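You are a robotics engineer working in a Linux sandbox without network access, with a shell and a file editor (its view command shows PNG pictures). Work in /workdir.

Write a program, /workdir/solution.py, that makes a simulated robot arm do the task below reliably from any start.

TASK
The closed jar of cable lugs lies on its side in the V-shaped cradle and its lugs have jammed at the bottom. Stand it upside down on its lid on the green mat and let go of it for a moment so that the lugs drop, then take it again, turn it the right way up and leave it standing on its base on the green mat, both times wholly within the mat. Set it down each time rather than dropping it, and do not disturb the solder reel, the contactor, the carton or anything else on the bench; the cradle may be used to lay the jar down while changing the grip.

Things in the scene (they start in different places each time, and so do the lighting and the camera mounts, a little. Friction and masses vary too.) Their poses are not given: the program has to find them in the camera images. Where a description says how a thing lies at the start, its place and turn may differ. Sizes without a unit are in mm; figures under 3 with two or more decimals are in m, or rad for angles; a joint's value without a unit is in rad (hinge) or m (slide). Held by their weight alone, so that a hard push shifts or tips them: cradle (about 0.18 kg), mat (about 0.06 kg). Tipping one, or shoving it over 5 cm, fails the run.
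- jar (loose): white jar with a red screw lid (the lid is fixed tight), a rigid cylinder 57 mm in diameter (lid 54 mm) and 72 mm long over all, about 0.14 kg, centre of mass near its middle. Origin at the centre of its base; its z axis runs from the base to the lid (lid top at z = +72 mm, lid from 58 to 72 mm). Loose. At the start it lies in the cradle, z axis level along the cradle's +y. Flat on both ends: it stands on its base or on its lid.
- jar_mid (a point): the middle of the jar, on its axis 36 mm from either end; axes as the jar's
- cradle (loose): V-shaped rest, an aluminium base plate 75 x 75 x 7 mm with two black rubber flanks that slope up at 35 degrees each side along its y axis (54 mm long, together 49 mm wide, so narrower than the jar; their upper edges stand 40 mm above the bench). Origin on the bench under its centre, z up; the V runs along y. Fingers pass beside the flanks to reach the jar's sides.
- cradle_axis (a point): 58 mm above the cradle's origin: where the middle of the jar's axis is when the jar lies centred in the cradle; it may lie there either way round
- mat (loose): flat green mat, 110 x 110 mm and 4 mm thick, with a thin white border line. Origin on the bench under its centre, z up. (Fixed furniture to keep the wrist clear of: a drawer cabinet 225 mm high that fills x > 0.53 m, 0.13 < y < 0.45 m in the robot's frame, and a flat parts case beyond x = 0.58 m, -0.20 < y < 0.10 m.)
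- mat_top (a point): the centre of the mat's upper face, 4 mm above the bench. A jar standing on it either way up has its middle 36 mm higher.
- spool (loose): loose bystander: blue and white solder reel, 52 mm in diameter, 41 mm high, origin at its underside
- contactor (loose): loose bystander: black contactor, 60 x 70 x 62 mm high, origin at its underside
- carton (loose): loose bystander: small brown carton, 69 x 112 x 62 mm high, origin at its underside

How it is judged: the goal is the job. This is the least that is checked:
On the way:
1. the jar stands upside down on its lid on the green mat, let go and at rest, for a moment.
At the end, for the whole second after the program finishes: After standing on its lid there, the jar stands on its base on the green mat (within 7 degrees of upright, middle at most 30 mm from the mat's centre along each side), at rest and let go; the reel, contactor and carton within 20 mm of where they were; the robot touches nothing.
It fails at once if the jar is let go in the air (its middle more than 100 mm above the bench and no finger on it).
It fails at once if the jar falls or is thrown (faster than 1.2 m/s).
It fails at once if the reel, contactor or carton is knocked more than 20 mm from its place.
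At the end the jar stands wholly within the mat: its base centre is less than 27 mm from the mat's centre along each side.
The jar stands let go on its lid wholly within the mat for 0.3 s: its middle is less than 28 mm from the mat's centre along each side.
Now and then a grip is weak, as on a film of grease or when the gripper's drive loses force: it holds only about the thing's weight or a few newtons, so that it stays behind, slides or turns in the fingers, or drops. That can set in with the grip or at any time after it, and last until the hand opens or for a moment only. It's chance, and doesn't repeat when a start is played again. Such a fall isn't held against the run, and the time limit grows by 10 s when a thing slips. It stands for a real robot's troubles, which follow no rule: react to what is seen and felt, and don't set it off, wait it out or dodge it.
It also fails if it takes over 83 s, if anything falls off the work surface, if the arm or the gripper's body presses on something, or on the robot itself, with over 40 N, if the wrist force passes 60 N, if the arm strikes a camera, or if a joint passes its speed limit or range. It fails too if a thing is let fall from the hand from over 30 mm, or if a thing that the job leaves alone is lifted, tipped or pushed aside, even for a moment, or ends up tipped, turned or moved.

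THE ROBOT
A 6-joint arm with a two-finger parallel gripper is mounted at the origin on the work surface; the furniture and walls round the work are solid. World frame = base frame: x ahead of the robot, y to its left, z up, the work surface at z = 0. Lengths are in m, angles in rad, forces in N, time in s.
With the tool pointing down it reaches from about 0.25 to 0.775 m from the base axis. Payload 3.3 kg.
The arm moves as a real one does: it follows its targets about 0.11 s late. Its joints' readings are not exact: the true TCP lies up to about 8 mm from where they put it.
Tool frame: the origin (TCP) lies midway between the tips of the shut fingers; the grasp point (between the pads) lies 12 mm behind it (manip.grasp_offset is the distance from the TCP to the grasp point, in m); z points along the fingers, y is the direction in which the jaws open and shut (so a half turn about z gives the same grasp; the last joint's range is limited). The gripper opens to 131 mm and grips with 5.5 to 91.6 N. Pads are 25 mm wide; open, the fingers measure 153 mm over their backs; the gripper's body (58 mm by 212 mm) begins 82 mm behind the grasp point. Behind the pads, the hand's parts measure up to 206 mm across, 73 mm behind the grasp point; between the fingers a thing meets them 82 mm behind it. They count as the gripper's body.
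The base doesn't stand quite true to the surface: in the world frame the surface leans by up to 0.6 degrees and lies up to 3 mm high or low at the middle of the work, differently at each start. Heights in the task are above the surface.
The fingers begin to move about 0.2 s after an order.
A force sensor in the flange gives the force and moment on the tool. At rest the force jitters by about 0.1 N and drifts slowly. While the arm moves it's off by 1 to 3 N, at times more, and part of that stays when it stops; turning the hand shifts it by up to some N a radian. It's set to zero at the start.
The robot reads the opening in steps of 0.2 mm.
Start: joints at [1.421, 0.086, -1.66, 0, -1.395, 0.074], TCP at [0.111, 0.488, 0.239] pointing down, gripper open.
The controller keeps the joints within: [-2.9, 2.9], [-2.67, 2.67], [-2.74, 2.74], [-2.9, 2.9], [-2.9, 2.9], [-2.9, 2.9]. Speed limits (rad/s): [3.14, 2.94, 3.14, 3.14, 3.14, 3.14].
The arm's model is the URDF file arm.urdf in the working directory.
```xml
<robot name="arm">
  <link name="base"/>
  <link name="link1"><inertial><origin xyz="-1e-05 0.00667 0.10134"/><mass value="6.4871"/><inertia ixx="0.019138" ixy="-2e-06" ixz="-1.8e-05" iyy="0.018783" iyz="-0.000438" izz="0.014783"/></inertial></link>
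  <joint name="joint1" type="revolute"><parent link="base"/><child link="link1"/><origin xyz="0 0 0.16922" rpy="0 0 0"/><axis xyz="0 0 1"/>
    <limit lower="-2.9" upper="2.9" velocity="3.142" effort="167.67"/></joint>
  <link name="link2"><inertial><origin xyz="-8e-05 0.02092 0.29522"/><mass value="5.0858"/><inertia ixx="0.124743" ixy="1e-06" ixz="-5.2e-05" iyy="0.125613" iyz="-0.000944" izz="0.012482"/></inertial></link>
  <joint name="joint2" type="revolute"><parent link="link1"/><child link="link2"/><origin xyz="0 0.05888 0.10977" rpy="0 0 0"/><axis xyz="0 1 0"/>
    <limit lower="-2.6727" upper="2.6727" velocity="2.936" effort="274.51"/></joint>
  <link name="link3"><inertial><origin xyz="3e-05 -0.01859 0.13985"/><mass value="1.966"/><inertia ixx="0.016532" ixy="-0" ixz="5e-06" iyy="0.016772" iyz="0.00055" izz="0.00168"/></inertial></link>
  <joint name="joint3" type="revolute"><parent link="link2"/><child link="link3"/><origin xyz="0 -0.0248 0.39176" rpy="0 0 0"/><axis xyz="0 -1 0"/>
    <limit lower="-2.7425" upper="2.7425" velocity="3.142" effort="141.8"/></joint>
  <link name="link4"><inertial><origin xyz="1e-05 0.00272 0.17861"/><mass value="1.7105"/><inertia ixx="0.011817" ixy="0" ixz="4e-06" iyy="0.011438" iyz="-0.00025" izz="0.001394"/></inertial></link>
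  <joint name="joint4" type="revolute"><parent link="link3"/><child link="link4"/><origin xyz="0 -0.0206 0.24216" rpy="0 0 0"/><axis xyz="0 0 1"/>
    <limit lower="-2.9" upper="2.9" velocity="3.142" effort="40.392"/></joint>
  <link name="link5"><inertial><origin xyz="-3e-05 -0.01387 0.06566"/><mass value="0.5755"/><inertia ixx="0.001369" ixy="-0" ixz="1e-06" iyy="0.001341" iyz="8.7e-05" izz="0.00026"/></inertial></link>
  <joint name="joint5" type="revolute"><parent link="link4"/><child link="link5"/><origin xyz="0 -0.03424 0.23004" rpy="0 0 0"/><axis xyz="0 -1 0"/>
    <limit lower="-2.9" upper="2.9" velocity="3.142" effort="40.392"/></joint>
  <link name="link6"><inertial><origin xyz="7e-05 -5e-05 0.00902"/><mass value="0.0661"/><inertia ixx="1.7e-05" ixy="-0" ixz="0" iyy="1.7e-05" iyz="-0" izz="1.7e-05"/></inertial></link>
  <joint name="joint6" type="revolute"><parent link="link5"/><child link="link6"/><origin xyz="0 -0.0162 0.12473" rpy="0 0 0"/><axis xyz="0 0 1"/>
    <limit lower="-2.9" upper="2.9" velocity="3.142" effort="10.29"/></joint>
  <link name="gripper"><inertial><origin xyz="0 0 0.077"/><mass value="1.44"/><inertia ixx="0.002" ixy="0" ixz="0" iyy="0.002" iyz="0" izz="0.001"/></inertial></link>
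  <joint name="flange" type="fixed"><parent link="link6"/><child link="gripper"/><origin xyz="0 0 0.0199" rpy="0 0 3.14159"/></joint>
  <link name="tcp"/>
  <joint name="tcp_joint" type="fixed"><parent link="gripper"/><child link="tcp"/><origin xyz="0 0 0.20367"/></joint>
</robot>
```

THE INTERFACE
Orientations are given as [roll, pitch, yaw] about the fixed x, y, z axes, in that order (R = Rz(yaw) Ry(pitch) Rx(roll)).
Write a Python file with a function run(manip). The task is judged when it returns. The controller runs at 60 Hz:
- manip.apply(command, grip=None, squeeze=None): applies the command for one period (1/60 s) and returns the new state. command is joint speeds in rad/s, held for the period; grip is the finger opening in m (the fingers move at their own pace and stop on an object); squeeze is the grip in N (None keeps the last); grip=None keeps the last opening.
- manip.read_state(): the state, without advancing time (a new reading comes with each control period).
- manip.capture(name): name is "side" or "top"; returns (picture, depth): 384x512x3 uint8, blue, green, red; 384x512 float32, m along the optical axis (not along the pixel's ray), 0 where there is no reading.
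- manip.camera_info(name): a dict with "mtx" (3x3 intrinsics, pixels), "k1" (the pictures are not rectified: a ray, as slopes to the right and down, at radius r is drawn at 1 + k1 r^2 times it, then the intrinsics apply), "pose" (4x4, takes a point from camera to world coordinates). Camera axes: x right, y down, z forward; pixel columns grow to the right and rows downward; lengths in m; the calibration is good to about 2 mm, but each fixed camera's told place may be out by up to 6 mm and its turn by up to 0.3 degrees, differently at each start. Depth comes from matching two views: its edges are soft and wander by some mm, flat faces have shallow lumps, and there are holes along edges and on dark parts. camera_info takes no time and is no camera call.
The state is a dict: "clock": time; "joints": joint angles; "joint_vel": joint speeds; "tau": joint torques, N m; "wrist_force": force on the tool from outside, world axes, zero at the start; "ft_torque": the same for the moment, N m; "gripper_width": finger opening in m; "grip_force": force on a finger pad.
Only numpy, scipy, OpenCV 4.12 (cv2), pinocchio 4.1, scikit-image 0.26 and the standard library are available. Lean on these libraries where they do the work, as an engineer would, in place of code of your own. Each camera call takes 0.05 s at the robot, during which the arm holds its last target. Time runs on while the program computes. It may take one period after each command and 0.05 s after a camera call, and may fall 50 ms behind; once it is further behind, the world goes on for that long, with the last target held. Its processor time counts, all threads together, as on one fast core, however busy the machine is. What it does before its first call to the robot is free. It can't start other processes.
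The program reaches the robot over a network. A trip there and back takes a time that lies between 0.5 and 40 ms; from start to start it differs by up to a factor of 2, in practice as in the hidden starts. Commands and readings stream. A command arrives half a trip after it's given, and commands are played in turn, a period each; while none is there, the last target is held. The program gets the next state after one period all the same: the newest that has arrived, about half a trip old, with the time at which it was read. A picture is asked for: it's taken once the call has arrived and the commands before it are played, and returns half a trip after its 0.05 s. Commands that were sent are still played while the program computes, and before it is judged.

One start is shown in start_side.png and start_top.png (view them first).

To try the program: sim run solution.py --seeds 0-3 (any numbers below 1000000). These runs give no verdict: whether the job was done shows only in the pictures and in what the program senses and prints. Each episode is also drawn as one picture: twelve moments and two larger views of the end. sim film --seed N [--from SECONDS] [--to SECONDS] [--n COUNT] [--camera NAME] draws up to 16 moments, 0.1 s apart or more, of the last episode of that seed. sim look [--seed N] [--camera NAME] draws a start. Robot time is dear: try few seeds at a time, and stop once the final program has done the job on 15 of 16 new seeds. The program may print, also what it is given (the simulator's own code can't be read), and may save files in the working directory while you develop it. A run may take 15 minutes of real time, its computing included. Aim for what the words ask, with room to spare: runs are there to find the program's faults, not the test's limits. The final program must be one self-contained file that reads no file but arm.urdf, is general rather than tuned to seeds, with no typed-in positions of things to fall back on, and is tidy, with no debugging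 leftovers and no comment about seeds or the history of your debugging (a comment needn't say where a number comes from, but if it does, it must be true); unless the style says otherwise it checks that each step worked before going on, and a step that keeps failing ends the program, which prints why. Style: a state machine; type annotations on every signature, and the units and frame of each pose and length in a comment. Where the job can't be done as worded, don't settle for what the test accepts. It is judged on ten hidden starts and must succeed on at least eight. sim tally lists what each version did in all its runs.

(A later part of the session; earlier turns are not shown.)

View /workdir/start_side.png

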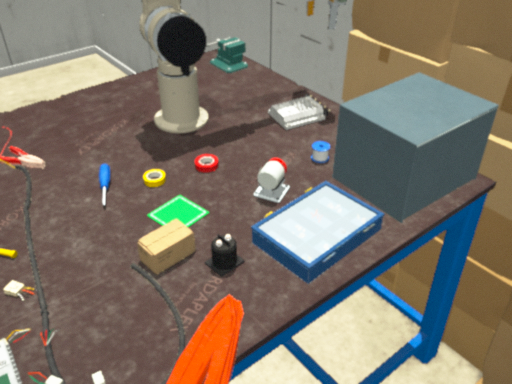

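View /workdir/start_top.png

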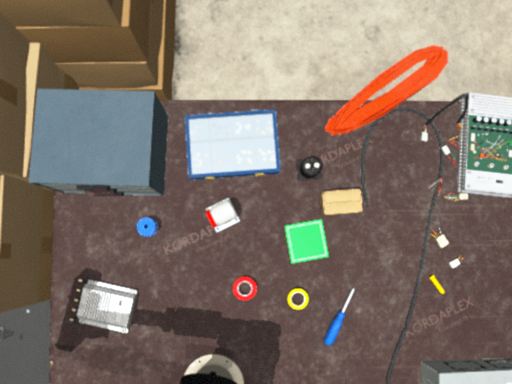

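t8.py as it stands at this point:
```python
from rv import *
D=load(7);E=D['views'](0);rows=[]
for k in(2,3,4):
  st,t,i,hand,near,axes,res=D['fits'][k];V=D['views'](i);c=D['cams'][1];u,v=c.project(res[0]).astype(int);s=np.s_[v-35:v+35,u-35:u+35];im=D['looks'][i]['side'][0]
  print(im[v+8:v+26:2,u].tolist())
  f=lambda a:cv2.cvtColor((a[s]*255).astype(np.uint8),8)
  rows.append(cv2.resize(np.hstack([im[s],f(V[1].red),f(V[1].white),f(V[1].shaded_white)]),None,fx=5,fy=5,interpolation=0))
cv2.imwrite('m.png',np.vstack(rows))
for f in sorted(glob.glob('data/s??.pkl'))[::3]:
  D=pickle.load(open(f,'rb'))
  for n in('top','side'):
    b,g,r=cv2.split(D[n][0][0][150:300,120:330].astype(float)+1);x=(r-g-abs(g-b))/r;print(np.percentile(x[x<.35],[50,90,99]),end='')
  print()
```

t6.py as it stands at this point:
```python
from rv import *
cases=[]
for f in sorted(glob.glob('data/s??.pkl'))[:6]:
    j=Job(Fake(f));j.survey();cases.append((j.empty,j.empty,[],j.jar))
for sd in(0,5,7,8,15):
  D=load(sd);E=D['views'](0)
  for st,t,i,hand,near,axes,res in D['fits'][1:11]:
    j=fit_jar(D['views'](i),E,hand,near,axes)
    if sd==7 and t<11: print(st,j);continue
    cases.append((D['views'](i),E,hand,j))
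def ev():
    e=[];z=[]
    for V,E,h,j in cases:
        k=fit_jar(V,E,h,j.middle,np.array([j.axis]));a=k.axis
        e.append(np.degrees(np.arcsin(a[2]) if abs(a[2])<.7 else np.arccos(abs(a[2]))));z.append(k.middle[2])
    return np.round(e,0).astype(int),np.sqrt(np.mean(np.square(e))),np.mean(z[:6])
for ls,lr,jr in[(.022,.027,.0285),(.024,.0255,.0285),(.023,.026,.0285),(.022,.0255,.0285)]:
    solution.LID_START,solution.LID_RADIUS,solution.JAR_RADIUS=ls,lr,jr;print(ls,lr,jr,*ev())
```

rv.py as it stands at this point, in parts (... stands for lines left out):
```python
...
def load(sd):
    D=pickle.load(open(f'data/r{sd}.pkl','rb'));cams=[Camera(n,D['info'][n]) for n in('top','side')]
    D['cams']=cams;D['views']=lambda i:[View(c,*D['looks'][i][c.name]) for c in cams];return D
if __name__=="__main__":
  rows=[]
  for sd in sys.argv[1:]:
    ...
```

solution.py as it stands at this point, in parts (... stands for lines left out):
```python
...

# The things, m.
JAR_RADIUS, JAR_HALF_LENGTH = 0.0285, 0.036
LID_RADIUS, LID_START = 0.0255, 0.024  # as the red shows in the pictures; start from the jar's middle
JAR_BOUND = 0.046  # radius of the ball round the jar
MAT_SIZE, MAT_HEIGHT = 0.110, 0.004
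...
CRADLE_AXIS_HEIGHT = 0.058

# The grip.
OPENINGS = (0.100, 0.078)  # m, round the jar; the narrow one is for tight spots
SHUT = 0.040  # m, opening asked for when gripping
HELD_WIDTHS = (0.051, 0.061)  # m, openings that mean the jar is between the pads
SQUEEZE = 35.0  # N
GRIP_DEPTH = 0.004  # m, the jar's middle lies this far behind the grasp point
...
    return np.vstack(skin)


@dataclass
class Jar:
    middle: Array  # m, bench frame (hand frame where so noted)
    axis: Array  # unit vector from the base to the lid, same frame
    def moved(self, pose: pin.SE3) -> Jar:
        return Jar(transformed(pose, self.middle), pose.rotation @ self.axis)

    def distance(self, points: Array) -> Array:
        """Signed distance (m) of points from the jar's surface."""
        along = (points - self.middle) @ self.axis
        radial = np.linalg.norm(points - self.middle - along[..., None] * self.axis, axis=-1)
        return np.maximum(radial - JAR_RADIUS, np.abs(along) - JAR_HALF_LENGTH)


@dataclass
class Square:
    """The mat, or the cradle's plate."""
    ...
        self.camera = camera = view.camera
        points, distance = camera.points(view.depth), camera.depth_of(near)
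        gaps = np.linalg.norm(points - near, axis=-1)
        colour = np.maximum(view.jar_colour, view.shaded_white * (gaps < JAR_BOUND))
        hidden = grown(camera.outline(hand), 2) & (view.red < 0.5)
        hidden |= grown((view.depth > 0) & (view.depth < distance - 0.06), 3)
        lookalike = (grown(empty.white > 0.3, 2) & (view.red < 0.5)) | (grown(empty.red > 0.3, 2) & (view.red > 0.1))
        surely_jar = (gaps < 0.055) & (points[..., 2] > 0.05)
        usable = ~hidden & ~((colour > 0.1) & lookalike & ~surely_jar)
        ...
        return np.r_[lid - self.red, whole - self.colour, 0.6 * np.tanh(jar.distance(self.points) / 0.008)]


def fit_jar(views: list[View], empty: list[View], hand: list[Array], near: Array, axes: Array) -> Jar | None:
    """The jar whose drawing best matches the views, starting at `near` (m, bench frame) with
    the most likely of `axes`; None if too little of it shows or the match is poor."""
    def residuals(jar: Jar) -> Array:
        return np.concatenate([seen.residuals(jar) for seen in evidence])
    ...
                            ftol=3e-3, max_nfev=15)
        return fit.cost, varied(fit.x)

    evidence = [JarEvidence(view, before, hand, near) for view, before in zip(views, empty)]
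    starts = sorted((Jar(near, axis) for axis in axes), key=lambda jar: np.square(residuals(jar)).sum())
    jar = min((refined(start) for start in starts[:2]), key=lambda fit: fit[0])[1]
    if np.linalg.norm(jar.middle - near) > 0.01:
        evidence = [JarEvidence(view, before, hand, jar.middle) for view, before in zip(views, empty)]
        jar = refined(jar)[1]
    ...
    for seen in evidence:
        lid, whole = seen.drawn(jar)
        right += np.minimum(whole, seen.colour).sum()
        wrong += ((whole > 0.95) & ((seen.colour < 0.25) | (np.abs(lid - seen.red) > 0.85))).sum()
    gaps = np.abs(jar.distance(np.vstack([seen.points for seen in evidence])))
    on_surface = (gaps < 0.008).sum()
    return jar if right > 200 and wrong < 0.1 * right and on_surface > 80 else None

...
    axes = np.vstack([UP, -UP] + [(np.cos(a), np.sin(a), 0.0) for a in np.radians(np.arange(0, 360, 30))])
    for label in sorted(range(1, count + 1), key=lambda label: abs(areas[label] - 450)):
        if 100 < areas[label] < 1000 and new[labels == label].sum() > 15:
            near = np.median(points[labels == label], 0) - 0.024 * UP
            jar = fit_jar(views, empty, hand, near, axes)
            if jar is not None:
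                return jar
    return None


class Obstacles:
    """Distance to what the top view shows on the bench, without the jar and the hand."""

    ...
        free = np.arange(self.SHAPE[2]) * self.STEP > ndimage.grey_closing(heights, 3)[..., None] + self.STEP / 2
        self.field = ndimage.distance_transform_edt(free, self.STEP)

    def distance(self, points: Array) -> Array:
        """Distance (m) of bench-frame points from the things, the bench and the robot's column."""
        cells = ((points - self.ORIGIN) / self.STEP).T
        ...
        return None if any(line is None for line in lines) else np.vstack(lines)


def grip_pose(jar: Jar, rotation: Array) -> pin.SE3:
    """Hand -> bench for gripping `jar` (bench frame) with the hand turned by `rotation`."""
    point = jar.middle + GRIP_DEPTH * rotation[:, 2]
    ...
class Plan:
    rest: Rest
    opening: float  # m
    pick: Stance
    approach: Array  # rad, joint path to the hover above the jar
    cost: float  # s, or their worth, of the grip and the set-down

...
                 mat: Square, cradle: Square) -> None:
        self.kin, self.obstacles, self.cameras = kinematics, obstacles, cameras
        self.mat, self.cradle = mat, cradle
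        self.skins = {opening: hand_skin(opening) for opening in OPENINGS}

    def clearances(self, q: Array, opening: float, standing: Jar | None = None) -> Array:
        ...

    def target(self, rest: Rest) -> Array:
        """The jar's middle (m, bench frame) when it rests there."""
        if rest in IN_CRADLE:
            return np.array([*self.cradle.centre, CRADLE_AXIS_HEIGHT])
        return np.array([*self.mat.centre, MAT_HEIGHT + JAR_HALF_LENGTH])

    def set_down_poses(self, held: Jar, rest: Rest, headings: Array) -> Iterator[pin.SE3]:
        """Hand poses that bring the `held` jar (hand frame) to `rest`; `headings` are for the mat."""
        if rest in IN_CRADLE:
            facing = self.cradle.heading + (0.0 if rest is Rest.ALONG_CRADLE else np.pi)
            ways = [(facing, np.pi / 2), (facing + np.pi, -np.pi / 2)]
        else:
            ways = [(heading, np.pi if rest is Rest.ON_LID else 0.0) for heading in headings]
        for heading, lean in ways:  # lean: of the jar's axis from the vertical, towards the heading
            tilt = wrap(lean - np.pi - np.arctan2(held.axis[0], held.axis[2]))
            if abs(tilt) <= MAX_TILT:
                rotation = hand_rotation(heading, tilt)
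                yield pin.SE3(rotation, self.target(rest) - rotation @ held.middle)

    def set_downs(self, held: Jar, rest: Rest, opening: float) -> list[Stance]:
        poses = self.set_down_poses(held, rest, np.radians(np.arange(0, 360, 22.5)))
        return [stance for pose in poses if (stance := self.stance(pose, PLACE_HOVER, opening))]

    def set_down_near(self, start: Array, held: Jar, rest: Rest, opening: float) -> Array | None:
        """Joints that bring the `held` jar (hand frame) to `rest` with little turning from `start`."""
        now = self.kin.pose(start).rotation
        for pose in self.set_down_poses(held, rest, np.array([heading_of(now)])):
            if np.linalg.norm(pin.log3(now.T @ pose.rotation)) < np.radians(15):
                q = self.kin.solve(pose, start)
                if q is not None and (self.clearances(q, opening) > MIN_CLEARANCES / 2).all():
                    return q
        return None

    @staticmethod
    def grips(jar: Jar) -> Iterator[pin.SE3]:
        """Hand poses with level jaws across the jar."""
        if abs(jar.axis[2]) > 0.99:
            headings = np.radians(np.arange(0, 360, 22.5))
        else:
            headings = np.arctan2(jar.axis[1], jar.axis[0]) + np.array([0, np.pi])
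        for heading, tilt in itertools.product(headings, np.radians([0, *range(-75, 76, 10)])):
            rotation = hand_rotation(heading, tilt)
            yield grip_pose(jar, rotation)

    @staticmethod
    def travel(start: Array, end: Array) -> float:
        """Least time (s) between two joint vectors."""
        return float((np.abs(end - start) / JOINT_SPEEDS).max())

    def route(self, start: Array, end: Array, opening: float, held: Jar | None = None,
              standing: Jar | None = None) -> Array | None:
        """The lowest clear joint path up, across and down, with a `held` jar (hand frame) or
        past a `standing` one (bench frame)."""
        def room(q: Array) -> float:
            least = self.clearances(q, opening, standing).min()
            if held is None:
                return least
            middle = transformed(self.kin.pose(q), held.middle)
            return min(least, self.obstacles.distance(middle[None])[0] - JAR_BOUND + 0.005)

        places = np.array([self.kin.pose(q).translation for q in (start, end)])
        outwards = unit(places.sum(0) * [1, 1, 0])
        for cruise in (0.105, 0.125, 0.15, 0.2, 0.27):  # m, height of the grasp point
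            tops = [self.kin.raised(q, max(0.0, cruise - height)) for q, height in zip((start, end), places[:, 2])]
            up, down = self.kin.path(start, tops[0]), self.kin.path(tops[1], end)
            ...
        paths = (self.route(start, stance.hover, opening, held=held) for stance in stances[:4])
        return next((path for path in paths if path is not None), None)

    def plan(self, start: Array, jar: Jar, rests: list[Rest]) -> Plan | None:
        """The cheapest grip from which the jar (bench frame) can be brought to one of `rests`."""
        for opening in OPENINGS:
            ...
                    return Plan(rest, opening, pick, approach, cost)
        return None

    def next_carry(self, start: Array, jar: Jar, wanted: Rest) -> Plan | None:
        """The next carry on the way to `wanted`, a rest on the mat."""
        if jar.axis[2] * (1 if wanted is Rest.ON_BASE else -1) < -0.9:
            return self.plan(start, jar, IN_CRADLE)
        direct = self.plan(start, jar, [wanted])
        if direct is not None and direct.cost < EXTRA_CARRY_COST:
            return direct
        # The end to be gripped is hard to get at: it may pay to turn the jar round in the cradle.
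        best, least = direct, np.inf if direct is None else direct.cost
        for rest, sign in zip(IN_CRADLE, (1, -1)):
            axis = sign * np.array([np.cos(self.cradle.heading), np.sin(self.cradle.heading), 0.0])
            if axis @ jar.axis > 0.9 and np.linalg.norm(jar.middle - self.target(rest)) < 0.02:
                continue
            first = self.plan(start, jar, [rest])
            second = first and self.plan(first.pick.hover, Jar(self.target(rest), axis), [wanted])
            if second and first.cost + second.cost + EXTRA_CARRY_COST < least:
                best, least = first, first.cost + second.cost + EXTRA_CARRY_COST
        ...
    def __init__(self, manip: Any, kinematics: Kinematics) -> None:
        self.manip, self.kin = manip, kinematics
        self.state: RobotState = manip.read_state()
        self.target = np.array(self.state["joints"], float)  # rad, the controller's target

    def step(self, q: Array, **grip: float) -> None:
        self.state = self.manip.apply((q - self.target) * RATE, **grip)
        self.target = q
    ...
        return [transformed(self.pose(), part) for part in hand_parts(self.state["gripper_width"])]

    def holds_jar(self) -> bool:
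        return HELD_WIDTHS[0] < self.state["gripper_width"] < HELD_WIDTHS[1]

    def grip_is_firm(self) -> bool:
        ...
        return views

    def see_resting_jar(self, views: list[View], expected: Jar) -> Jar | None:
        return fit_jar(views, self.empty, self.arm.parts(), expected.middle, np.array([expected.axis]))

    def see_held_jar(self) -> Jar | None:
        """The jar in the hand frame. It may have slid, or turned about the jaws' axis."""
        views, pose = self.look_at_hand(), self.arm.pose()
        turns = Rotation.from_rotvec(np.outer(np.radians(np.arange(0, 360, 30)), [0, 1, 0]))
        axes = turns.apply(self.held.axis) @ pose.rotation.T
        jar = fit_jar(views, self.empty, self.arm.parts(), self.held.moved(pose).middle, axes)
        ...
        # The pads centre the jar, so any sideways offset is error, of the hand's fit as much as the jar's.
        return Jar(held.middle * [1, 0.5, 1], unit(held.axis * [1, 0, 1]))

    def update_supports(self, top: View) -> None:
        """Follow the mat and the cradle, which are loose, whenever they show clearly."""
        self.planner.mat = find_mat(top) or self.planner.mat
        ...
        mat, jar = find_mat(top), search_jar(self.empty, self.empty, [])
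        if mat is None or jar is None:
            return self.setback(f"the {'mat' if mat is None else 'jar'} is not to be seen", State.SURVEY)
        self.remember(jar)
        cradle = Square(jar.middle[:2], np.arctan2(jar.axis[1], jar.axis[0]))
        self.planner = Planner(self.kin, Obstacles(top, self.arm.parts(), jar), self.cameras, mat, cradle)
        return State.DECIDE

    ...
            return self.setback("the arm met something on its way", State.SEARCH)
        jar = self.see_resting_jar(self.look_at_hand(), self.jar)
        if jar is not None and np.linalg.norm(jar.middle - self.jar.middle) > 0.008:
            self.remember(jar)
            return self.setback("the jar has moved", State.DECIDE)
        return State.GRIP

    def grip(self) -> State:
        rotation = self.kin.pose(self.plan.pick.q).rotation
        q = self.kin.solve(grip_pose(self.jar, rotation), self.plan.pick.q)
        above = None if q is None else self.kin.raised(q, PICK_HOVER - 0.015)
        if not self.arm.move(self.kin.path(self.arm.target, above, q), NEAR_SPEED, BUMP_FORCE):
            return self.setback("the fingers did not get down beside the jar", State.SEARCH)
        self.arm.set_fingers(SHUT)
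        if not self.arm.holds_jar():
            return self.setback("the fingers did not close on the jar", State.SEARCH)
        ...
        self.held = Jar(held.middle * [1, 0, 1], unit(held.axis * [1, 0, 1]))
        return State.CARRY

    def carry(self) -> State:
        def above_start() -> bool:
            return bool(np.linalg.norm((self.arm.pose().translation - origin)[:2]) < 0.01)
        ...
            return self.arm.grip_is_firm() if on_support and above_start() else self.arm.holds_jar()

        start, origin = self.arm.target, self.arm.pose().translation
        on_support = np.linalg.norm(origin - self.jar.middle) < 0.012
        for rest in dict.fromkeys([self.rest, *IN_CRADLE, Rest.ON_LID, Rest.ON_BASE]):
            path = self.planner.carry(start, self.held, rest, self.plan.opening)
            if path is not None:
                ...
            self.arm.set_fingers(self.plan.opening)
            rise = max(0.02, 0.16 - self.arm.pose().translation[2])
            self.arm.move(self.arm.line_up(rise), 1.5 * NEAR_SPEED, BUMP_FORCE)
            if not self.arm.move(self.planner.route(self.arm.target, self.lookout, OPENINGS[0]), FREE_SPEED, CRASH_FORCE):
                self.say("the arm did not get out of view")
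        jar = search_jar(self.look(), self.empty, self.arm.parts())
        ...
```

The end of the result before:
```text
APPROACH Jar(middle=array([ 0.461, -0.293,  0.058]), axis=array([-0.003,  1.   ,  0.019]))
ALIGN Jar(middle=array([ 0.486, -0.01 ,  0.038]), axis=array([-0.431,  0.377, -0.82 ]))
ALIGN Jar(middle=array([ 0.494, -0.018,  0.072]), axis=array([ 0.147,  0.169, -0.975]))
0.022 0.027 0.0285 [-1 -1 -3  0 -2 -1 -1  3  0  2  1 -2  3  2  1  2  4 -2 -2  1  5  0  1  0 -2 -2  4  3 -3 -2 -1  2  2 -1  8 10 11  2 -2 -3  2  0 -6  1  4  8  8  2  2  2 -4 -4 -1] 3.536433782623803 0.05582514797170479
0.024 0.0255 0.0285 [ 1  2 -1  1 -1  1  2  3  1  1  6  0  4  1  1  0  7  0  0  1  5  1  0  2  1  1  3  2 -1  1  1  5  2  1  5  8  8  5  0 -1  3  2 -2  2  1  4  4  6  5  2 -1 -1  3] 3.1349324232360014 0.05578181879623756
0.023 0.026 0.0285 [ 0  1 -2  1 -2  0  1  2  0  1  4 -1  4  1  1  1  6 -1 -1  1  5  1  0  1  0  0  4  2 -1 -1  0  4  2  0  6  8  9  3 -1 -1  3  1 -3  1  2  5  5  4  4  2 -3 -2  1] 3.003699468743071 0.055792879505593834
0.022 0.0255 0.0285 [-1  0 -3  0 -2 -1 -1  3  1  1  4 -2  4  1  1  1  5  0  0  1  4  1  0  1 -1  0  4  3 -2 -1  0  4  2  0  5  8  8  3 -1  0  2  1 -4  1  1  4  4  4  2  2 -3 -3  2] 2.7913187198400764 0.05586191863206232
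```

```bash
cd /workdir; cat > t8.py <<'E'
from rv import *
rows=[]
def show(D,k):
  E=D['views'](0);st,t,i,hand,near,axes,res=D['fits'][k];V=D['views'](i);j=fit_jar(V,E,hand,near,axes);print(st,near,j);r=[]
  for n in(0,1):
    ev=JarEvidence(V[n],E[n],hand,j.middle);px=np.round(np.linalg.lstsq(ev.CIRCLE,ev.extent,rcond=None)[0]).astype(int)
    a=np.zeros((384,512,3),np.uint8);a[...,0]=120;a[px[1],px[0]]=(np.c_[ev.colour-ev.red,ev.colour-ev.red,ev.colour].clip(0,1)*255)
    r+=[overlay(V[n].camera,D['looks'][i][V[n].camera.name][0],j,36,5),overlay(V[n].camera,a,j,36,5)]
  rows.append(np.hstack(r))
D=load(7);show(D,2);show(D,0);D=load(8);show(D,2);show(D,3);show(load(15),2)
cv2.imwrite('m.png',np.vstack(rows))
E
python3 t8.py
```

View /workdir/m.png

```text
ALIGN [ 0.494 -0.015  0.067] Jar(middle=array([ 0.486, -0.01 ,  0.038]), axis=array([-0.431,  0.377, -0.82 ]))
SURVEY [ 0.459 -0.293  0.058] Jar(middle=array([ 0.46 , -0.294,  0.058]), axis=array([0.05 , 0.999, 0.018]))
ALIGN [ 0.526 -0.433  0.074] Jar(middle=array([ 0.531, -0.433,  0.073]), axis=array([-0.081, -0.027, -0.996]))
RELEASE [ 0.53  -0.434  0.041] Jar(middle=array([ 0.533, -0.432,  0.039]), axis=array([-0.13 ,  0.04 , -0.991]))
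ALIGN [ 0.503 -0.385  0.072] Jar(middle=array([ 0.501, -0.379,  0.069]), axis=array([-0.005,  0.008, -1.   ]))
```

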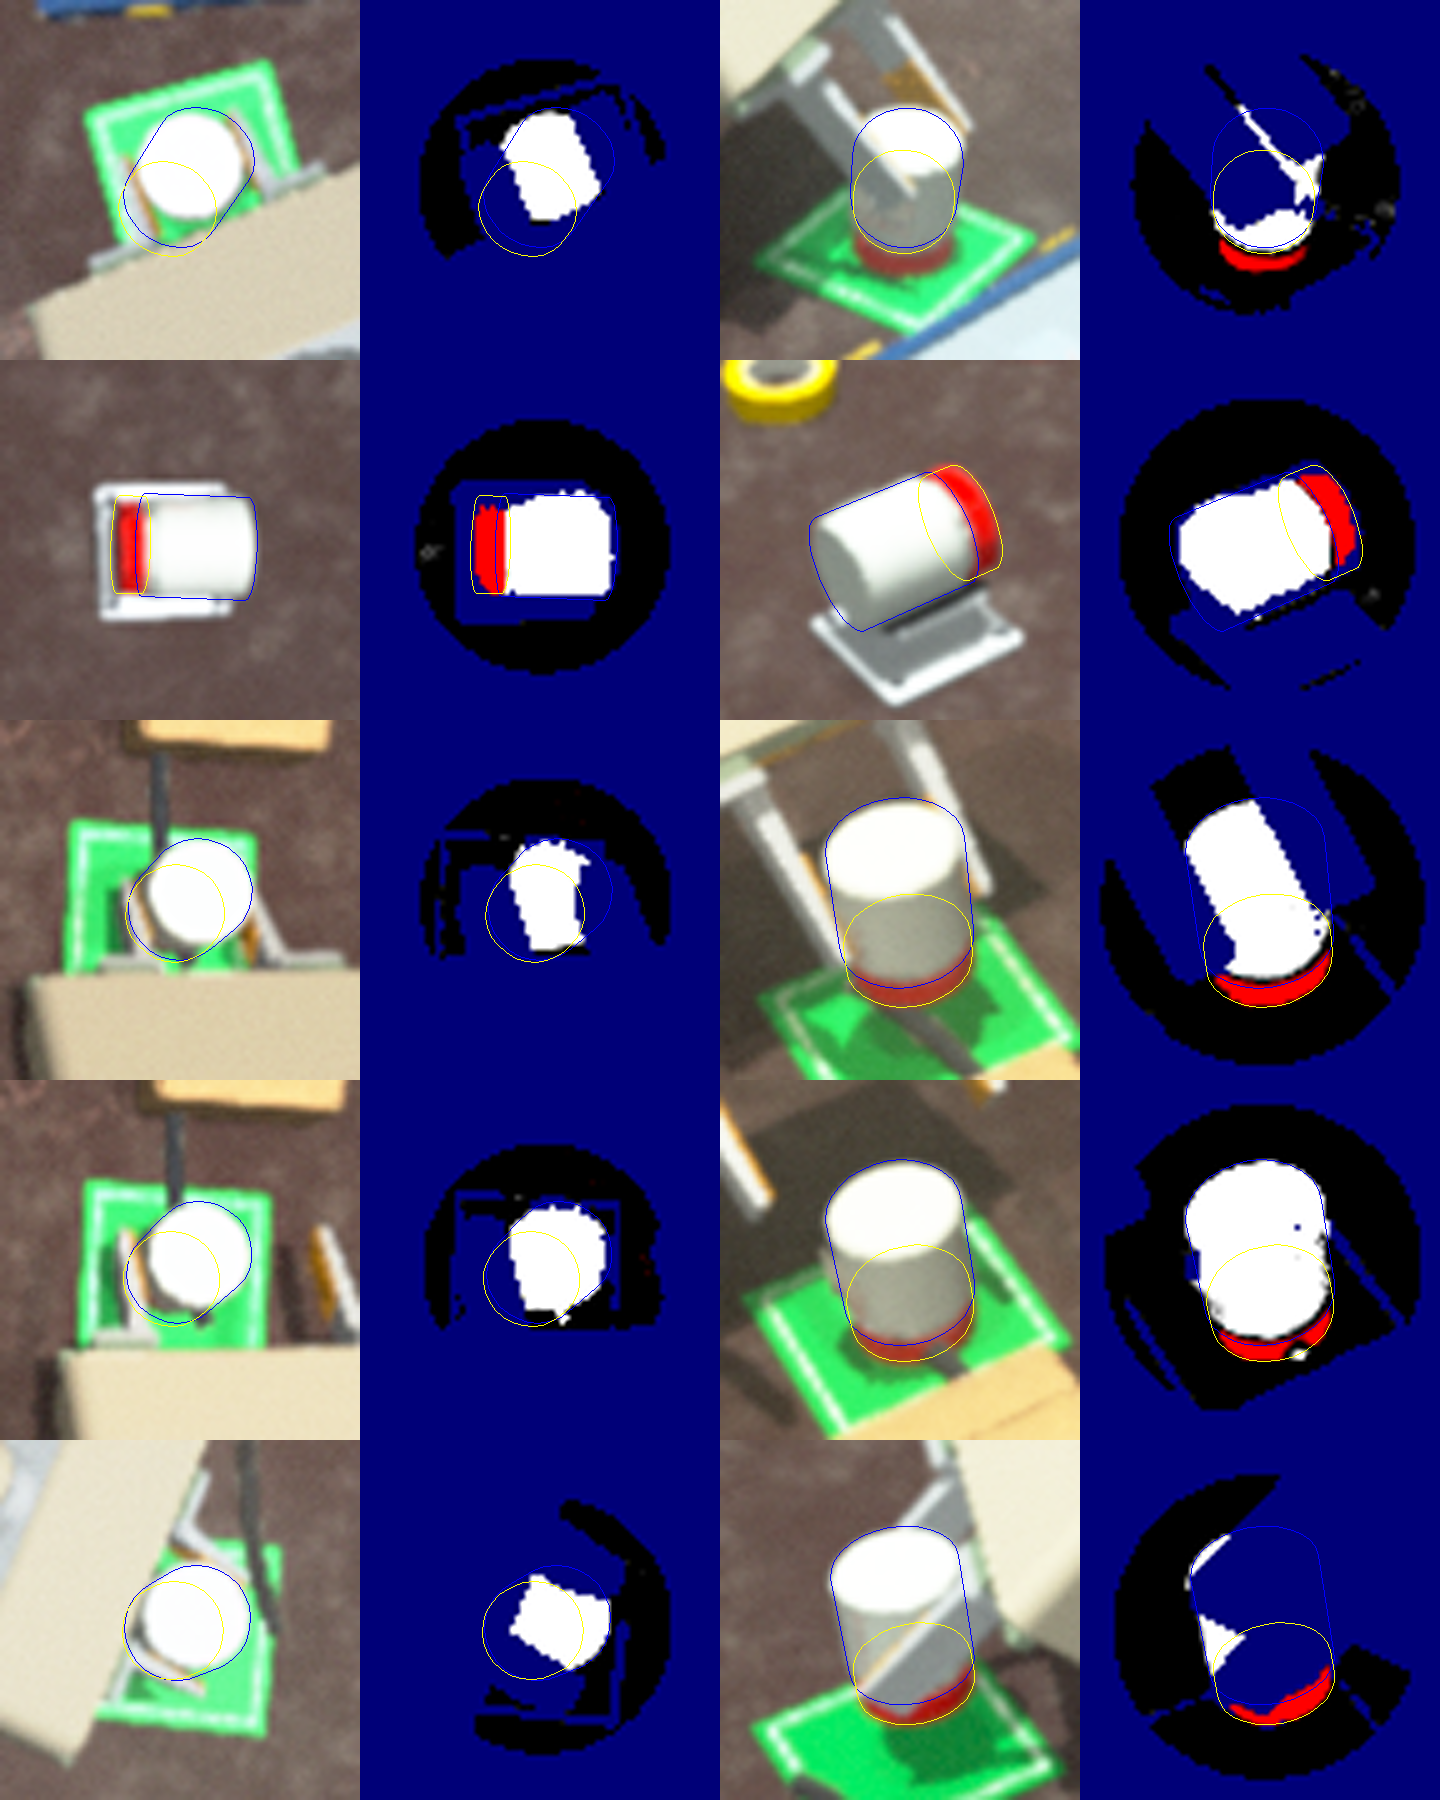

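```bash
cd /workdir; python3 - <<'E'
exec(open('ed.py').read())
rep("LID_RADIUS, LID_START = 0.0255, 0.024","LID_RADIUS, LID_START = 0.026, 0.022")
rep("# as the red shows in the pictures; start from the jar's middle","# the radius as it shows in the pictures; from the jar's middle")
rep('''        colour = np.maximum(view.jar_colour, view.shaded_white * (gaps < JAR_BOUND))
''','''        colour = np.maximum(view.jar_colour, view.shaded_white * (gaps < JAR_BOUND))
        seam = grown(view.red > 0.5, 2) & grown((colour > 0.5) & (view.red < 0.1), 2)  # pink, where lid meets body
        colour = np.where(seam, ndimage.grey_closing(colour, 3), colour)
''')
rep('''def fit_jar(views: list[View], empty: list[View], hand: list[Array], near: Array, axes: Array) -> Jar | None:
    """The jar whose drawing best matches the views, starting at `near` (m, bench frame) with
    the most likely of `axes`; None if too little of it shows or the match is poor."""''','''def fit_jar(views: list[View], empty: list[View], hand: list[Array], guesses: list[Jar]) -> Jar | None:
    """The jar (bench frame) whose drawing best matches the views, starting from the likeliest
    `guesses`; None if too little of it shows or the match is poor."""''')
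rep('''    evidence = [JarEvidence(view, before, hand, near) for view, before in zip(views, empty)]
    starts = sorted((Jar(near, axis) for axis in axes), key=lambda jar: np.square(residuals(jar)).sum())
    jar = min((refined(start) for start in starts[:2]), key=lambda fit: fit[0])[1]
    if np.linalg.norm(jar.middle - near) > 0.01:''','''    near = guesses[0].middle
    evidence = [JarEvidence(view, before, hand, near) for view, before in zip(views, empty)]
    starts = sorted(guesses, key=lambda jar: np.square(residuals(jar)).sum())
    jar = min((refined(start) for start in starts[:3]), key=lambda fit: fit[0])[1]
    if np.linalg.norm(jar.middle - near) > 0.008:''')
rep('''(np.abs(lid - seen.red) > 0.85))).sum()
''','''(np.abs(lid - seen.red) > 0.85))).sum()
        wrong += ((whole < 0.05) & (seen.red > 0.85)).sum()
''')
rep('''            near = np.median(points[labels == label], 0) - 0.024 * UP
            jar = fit_jar(views, empty, hand, near, axes)''','''            surface = np.median(points[labels == label], 0)
            jar = fit_jar(views, empty, hand, [Jar(surface - depth * UP, axis) for depth in (0.024, 0.034) for axis in axes])''')
rep('''class Obstacles:''','''def erase_jar(view: View, jar: Jar) -> None:
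    """Make `view` of the jar in its cradle (bench frame) show the colours of the cradle alone."""
    def block(centre: Array, half_sizes: tuple[float, float, float]) -> Array:
        axes = np.array([jar.axis, np.cross(UP, jar.axis), UP])
        return centre + (np.array(list(itertools.product((-1, 1), repeat=3))) * half_sizes) @ axes

    foot = jar.middle * [1, 1, 0]
    on_jar = grown(view.camera.outline([block(jar.middle, (JAR_HALF_LENGTH, JAR_RADIUS, JAR_RADIUS))]), 2)
    on_cradle = view.camera.outline([block(foot + PLATE_HEIGHT / 2 * UP, (PLATE_SIZE / 2, PLATE_SIZE / 2, PLATE_HEIGHT / 2)),
                                     block(foot + FLANK_HEIGHT / 2 * UP, (FLANK_SIZE[0] / 2, 0.025, FLANK_HEIGHT / 2))])
    view.red[on_jar] = view.white[on_jar] = 0.0
    view.white[on_cradle > 0] = 1.0


class Obstacles:''')
rep("self.arm.parts(), expected.middle, np.array([expected.axis]))","self.arm.parts(), [expected])")
between("        turns = Rotation.from_rotvec","    def update_supports",'''        turns = Rotation.from_rotvec(np.outer(np.radians([0, -20, 20, -45, 45, -90, 90, 180]), [0, 1, 0]))
        middle = transformed(pose, self.held.middle)
        guesses = [Jar(middle - slide * UP, pose.rotation @ axis)
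                   for slide in (0.0, 0.01, 0.02, 0.03) for axis in turns.apply(self.held.axis)]
        jar = fit_jar(views, self.empty, self.arm.parts(), guesses)
        if jar is None:
            return None
        seen = jar.moved(pose.inverse())
        # The pads centre the jar, so any sideways offset is error, of the hand's fit as much as the jar's.
        return Jar(seen.middle * [1, 0.5, 1], seen.squared_up().axis)

''')
rep('''    def distance(self, points: Array) -> Array:
        """Signed''','''    @property
    def endwise(self) -> bool:
        """For a jar in the hand frame: whether the pads are on its ends, not on its sides."""
        return abs(self.axis[1]) > 0.7

    def squared_up(self) -> Jar:
        """For a jar in the hand frame: the jar once the pads have shut on it."""
        return Jar(self.middle * [1, 0, 1], unit(self.axis * ([0, 1, 0] if self.endwise else [1, 0, 1])))

    def distance(self, points: Array) -> Array:
        """Signed''')
rep('''        self.remember(jar)
        cradle = Square(jar.middle[:2], np.arctan2(jar.axis[1], jar.axis[0]))
        self.planner = Planner(self.kin, Obstacles(top, self.arm.parts(), jar), self.cameras, mat, cradle)''','''        for view in self.empty:
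            erase_jar(view, jar)
        self.remember(self.see_resting_jar(self.look(), jar) or jar)
        cradle = Square(self.jar.middle[:2], np.arctan2(self.jar.axis[1], self.jar.axis[0]))
        self.planner = Planner(self.kin, Obstacles(top, self.arm.parts(), self.jar), self.cameras, mat, cradle)''')
# grips
rep("HELD_WIDTHS = (0.051, 0.061)  # m, openings that mean the jar is between the pads","HELD_RANGE = (-0.006, 0.004)  # m, opening less the jar's size that means it is between the pads")
rep("        return HELD_WIDTHS[0] < self.state[\"gripper_width\"] < HELD_WIDTHS[1]","        return HELD_RANGE[0] < self.state[\"gripper_width\"] - self.jar_width < HELD_RANGE[1]")
rep("# rad, the controller's target\n","# rad, the controller's target\n        self.jar_width = 2 * JAR_RADIUS  # m, between the pads in the present grip\n")
between("def grip_pose(","@dataclass\nclass Stance","")
between("        if rest in IN_CRADLE:\n            facing","    def set_downs(",'''        facing = self.cradle.heading + (0.0 if rest is Rest.ALONG_CRADLE else np.pi)
        slant = np.arctan2(held.axis[0], held.axis[2])  # of the jar's axis from the fingers
        if held.endwise:
            tilts = np.radians([0, -15, 15, -30, 30]) if rest in IN_CRADLE else []
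            ways = [(facing - np.sign(held.axis[1]) * np.pi / 2, tilt) for tilt in tilts]
        elif rest in IN_CRADLE:
            ways = [(facing, -np.pi / 2 - slant), (facing + np.pi, np.pi / 2 - slant)]
        else:
            ways = [(heading, (0.0 if rest is Rest.ON_LID else np.pi) - slant) for heading in headings]
        for heading, tilt in ways:
            if abs(wrap(tilt)) <= MAX_TILT:
                rotation = hand_rotation(heading, tilt)
                yield pin.SE3(rotation, self.target(rest) - rotation @ held.middle)

''')
rep("< np.radians(15):\n                q = self","< np.radians(14):\n                q = self")
between("    @staticmethod\n    def grips(","    @staticmethod\n    def travel",'''    @staticmethod
    def grips(jar: Jar, tight: bool) -> Iterator[tuple[pin.SE3, float]]:
        """Hand poses with level jaws across the jar's middle, each with the opening (m) to come with.
        For a `tight` spot instead: a narrow opening, grips off the middle, and grips by the ends."""
        def pose(heading: float, tilt: float, shift: float) -> pin.SE3:
            rotation = hand_rotation(heading, tilt)
            point = jar.middle + shift * jar.axis + GRIP_DEPTH * rotation[:, 2]
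            return pin.SE3(rotation, np.array([*point[:2], max(point[2], LOWEST_GRIP)]))

        standing = abs(jar.axis[2]) > 0.99
        along = np.arctan2(jar.axis[1], jar.axis[0]) + np.array([0, np.pi])
        headings = np.radians(np.arange(0, 360, 22.5)) if standing else along
        shifts = (0.0, -0.012, -0.022, 0.010) if tight and not standing else (0.0,)  # m, towards the lid
        for way in itertools.product(headings, np.radians([0, *range(-75, 76, 10)]), shifts):
            yield pose(*way), NARROW_OPENING if tight else OPENING
        if tight and abs(jar.axis[2]) < 0.1:
            for heading, tilt in itertools.product(along + np.pi / 2, np.radians([0, -15, 15, -30, 30])):
                yield pose(heading, tilt, 0.0), OPENING

''')
rep("OPENINGS = (0.100, 0.078)  # m, round the jar; the narrow one is for tight spots","OPENING, NARROW_OPENING = 0.100, 0.076  # m, round the jar; the narrow one is for tight spots")
rep("for opening in OPENINGS}","for opening in (OPENING, NARROW_OPENING)}")
rep("OPENINGS[0]","OPENING")
between("    def plan(self","    def next_carry",'''    def plan(self, start: Array, jar: Jar, rests: list[Rest], tight: bool) -> Plan | None:
        """The cheapest grip from which the jar (bench frame) can be brought to one of `rests`."""
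        options, set_downs = [], {}
        for (pose, opening), rest in itertools.product(self.grips(jar, tight), rests):
            held = jar.moved(pose.inverse()).squared_up()
            key = rest, *np.round(held.axis, 2)
            if key not in set_downs:
                set_downs[key] = self.set_downs(held, rest, opening)
            if set_downs[key] and (pick := self.stance(pose, PICK_HOVER, opening)):
                cost = pick.cost + min(put.cost + self.travel(pick.q, put.q) for put in set_downs[key])
                options.append((cost + self.travel(start, pick.hover), cost, rest, opening, pick, pose, held))
        for _, cost, rest, opening, pick, pose, held in sorted(options, key=lambda option: option[0])[:8]:
            approach = self.route(start, pick.hover, opening, standing=jar)
            if approach is not None and self.carry(pick.q, held, rest, opening) is not None:
                return Plan(rest, opening, pose, pick.q, pick.hover, approach, cost)
        return None

''')
rep('''    pick: Stance
''','''    grip: pin.SE3  # hand -> bench
    q: Array  # rad, joints at the grip
    hover: Array  # rad, joints straight above it
''')
rep("# rad, joint path to the hover above the jar","# rad, joint path to the hover")
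between("    def next_carry","        best, least = direct",'''    def next_carry(self, start: Array, jar: Jar, wanted: Rest) -> Plan | None:
        """The next carry on the way to `wanted`, a rest on the mat."""
        if jar.axis[2] * (1 if wanted is Rest.ON_BASE else -1) < -0.9:
            return self.plan(start, jar, IN_CRADLE, False) or self.plan(start, jar, IN_CRADLE, True)
        in_cradle = np.linalg.norm(jar.middle - self.target(Rest.ALONG_CRADLE)) < 0.02
        direct = self.plan(start, jar, [wanted], False)
        if not in_cradle and (direct is None or direct.cost > EXTRA_CARRY_COST):
            plans = [plan for plan in (direct, self.plan(start, jar, [wanted], True)) if plan]
            direct = min(plans, key=lambda plan: plan.cost, default=None)
        if direct is not None and direct.cost < EXTRA_CARRY_COST:
            return direct
        # The jar is hard to get at that way: it may pay to lay it in the cradle, or turn it round there.
''')
rep("axis @ jar.axis > 0.9 and np.linalg.norm(jar.middle - self.target(rest)) < 0.02:","in_cradle and axis @ jar.axis > 0:")
rep('''            first = self.plan(start, jar, [rest])
            second = first and self.plan(first.pick.hover, Jar(self.target(rest), axis), [wanted])''','''            first = self.plan(start, jar, [rest], False) or self.plan(start, jar, [rest], True)
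            second = first and self.plan(first.hover, Jar(self.target(rest), axis), [wanted], False)''')
between("        rotation = self.kin.pose(self.plan.pick.q)","        above =","        q = self.kin.solve(self.plan.grip, self.plan.q)\n")
between("        self.arm.set_fingers(SHUT)","    def carry(self) ->",'''        self.held = self.jar.moved(self.arm.pose().inverse()).squared_up()
        self.arm.jar_width = 2 * (JAR_HALF_LENGTH if self.held.endwise else JAR_RADIUS)
        self.arm.set_fingers(SHUT)
        if not self.arm.holds_jar():
            return self.setback("the fingers did not close on the jar", State.SEARCH)
        return State.CARRY

''')
rep('''        on_support = np.linalg.norm(origin - self.jar.middle) < 0.012
''','''        on_support = np.linalg.norm(origin - self.plan.grip.translation) < 0.005
''')
save()
s=open('wrap.txt').read()
rep("def fit_jar(views,empty,hand,near,axes):\n    j=_fit(views,empty,hand,near,axes);","def fit_jar(views,empty,hand,guesses):\n    near=guesses[0].middle;axes=np.array([g.axis for g in guesses]);j=_fit(views,empty,hand,guesses);")
open('wrap.txt','w').write(s)
s=open('rv.py').read()
rep('if __name__','''def fit_jar(V,E,hand,near,axes):
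    axes=np.unique(axes.round(6),axis=0);return solution.fit_jar(V,E,hand,[Jar(near-d*UP,a) for d in((0,.01,.02,.03) if len(axes)>1 else (0,)) for a in axes])
def empty(D):
    E=D['views'](0)
    for v in E: erase_jar(v,Jar(*D['fits'][0][-1]))
    return E
if __name__''')
s=s.replace("E=D['views'](0)\n    for st","E=empty(D)\n    for st")
open('rv.py','w').write(s)
E
sed -i "s/p.pick.q/p.q/g" off1.py; sed -i "s/E=D\['views'\](0)/E=empty(D)/" t8.py t6.py; python3 t8.py; python3 t6.py; python3 off1.py p | awk '/^data/{printf "\n%s %s %s %s",$1,$6,$7,$8;next}{printf " | %s %s %s %s",$2,$3,$5,$6}' | cut -c1-220; python3 t8.py >/dev/null
```

View /workdir/m.png

```text
ALIGN [ 0.494 -0.015  0.067] Jar(middle=array([ 0.491, -0.014,  0.039]), axis=array([-0.108,  0.117, -0.987]))
SURVEY [ 0.459 -0.293  0.058] Jar(middle=array([ 0.46 , -0.293,  0.058]), axis=array([0.038, 0.999, 0.006]))
ALIGN [ 0.526 -0.433  0.074] Jar(middle=array([ 0.531, -0.433,  0.073]), axis=array([-0.095, -0.019, -0.995]))
RELEASE [ 0.53  -0.434  0.041] Jar(middle=array([ 0.533, -0.432,  0.039]), axis=array([-0.135,  0.041, -0.99 ]))
ALIGN [ 0.503 -0.385  0.072] Jar(middle=array([ 0.501, -0.379,  0.07 ]), axis=array([-0.007,  0.009, -1.   ]))
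APPROACH Jar(middle=array([ 0.46 , -0.293,  0.058]), axis=array([ 0.01 ,  1.   , -0.025]))
ALIGN Jar(middle=array([ 0.491, -0.014,  0.039]), axis=array([-0.108,  0.117, -0.987]))
ALIGN Jar(middle=array([ 0.495, -0.018,  0.073]), axis=array([ 0.131,  0.183, -0.974]))

data/s00.pkl 0.057]), axis=array([-0.059, 0.998, | ON_LID 2.8 tilt45 az-87 | ALONG_C 2.8 tilt45 az68 | ON_BASE 3.7 tilt25 az93
data/s01.pkl 0.056]), axis=array([-0.487, 0.873, | ON_LID 3.5 tilt35 az-61 | AGAINST 1.8 tilt45 az-135 | ON_BASE 3.5 tilt35 az-61
data/s02.pkl axis=array([-0.438, 0.899, 0. | ON_LID 1.7 tilt45 az-64 | ALONG_C 1.7 tilt45 az68 | ON_BASE 7.6 tilt15 az116
data/s03.pkl 0.058]), axis=array([-0.114, 0.994, | ON_LID 2.3 tilt45 az-83 | AGAINST 1.6 tilt45 az-135 | ON_BASE 2.3 tilt45 az-83
data/s04.pkl 0.057]), axis=array([-0.22 , | ON_LID 1.9 tilt45 az-77 | AGAINST 1.7 tilt45 az45 | ON_BASE 1.9 tilt45 az-77
data/s05.pkl 0.057]), axis=array([-0.144, 0.99 | ON_LID 2.6 tilt35 az-82 | AGAINST 1.6 tilt45 az113 | ON_BASE 2.8 tilt35 az-82
data/s06.pkl , 0.059]), axis=array([-0.182, | ON_LID 2.0 tilt45 az-80 | ALONG_C 2.0 tilt45 az90 | ON_BASE 1.7 tilt35 az100
data/s07.pkl -0.294, 0.058]), axis=array([0.045, | ON_LID 1.7 tilt45 az-93 | AGAINST 1.5 tilt45 az-135 | ON_BASE 1.7 tilt45 az-93
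data/s08.pkl axis=array([-0.494, 0.87 , | ON_LID 2.1 tilt45 az-60 | ALONG_C 2.1 tilt45 az180 | AGAINST 6.1 tilt0 az122 | ON_BASE 2.6 tilt45 az-60
data/s09.pkl 0.055]), axis=array([-0.467, 0.884, | ON_LID 2.2 tilt45 az-62 | ALONG_C 2.2 tilt45 az-135 | ON_BASE 2.6 tilt25 az118
data/s10.pkl 0.059]), axis=array([ 0.297, | ON_LID 1.1 tilt45 az-107 | ALONG_C 1.1 tilt45 az68 | ON_BASE 1.0 tilt45 az73
data/s11.pkl 0.058]), axis=array([ 0.176, | ON_LID 1.5 tilt45 az-100 | ALONG_C 1.5 tilt45 az67 | ON_BASE 1.8 tilt35 az80
data/s12.pkl 0.057]), axis=array([-0.313, 0.95 | ON_LID 2.2 tilt45 az-72 | ALONG_C 2.2 tilt45 az-158 | ON_BASE 2.4 tilt35 az108
data/s13.pkl 0.057]), axis=array([-0.364, 0.931, | ON_LID 2.0 tilt45 az-69 | AGAINST 1.8 tilt45 az113 | ON_BASE 2.0 tilt45 az-69
data/s14.pkl -0.253, 0.057]), axis=array([-0.935, | ON_LID 5.4 tilt35 az-21 | AGAINST 2.7 tilt35 az112 | ON_BASE 5.4 tilt35 az-21
data/s15.pkl axis=array([0.075, 0.997, 0. | ON_LID 2.0 tilt45 az-94 | ALONG_C 2.0 tilt45 az68 | AGAINST 3.2 tilt0 az125 | ON_BASE 2.0 tilt45 az-94
data/s16.pkl 0.057]), axis=array([-0.349, 0.937, | ON_LID 2.2 tilt45 az-70 | ALONG_C 2.2 tilt45 az-158 | ON_BASE 2.5 tilt25 az110
data/s17.pkl axis=array([-0.535, 0.845, 0. | ON_LID 1.8 tilt45 az-58 | ALONG_C 1.8 tilt45 az67 | ON_BASE 3.7 tilt45 az122
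data/s18.pkl 0.058]), axis=array([-0.354, 0.935, | ON_LID 3.1 tilt35 az-69 | AGAINST 1.8 tilt45 az-135 | ON_BASE 3.1 tilt35 az-69
data/s19.pkl 0.058]), axis=array([ 0.162, | ON_LID 1.6 tilt45 az-99 | AGAINST 1.3 tilt45 az-135 | ON_BASE 1.6 tilt45 az-99
Traceback (most recent call last):
  File "/workdir/t6.py", line 18, in <module>
    solution.LID_START,solution.LID_RADIUS,solution.JAR_RADIUS=ls,lr,jr;print(ls,lr,jr,*ev())
                                                                                        ~~^^
  File "/workdir/t6.py", line 14, in ev
    k=fit_jar(V,E,h,j.middle,np.array([j.axis]));a=k.axis
                                                   ^^^^^^
AttributeError: 'NoneType' object has no attribute 'axis'
```

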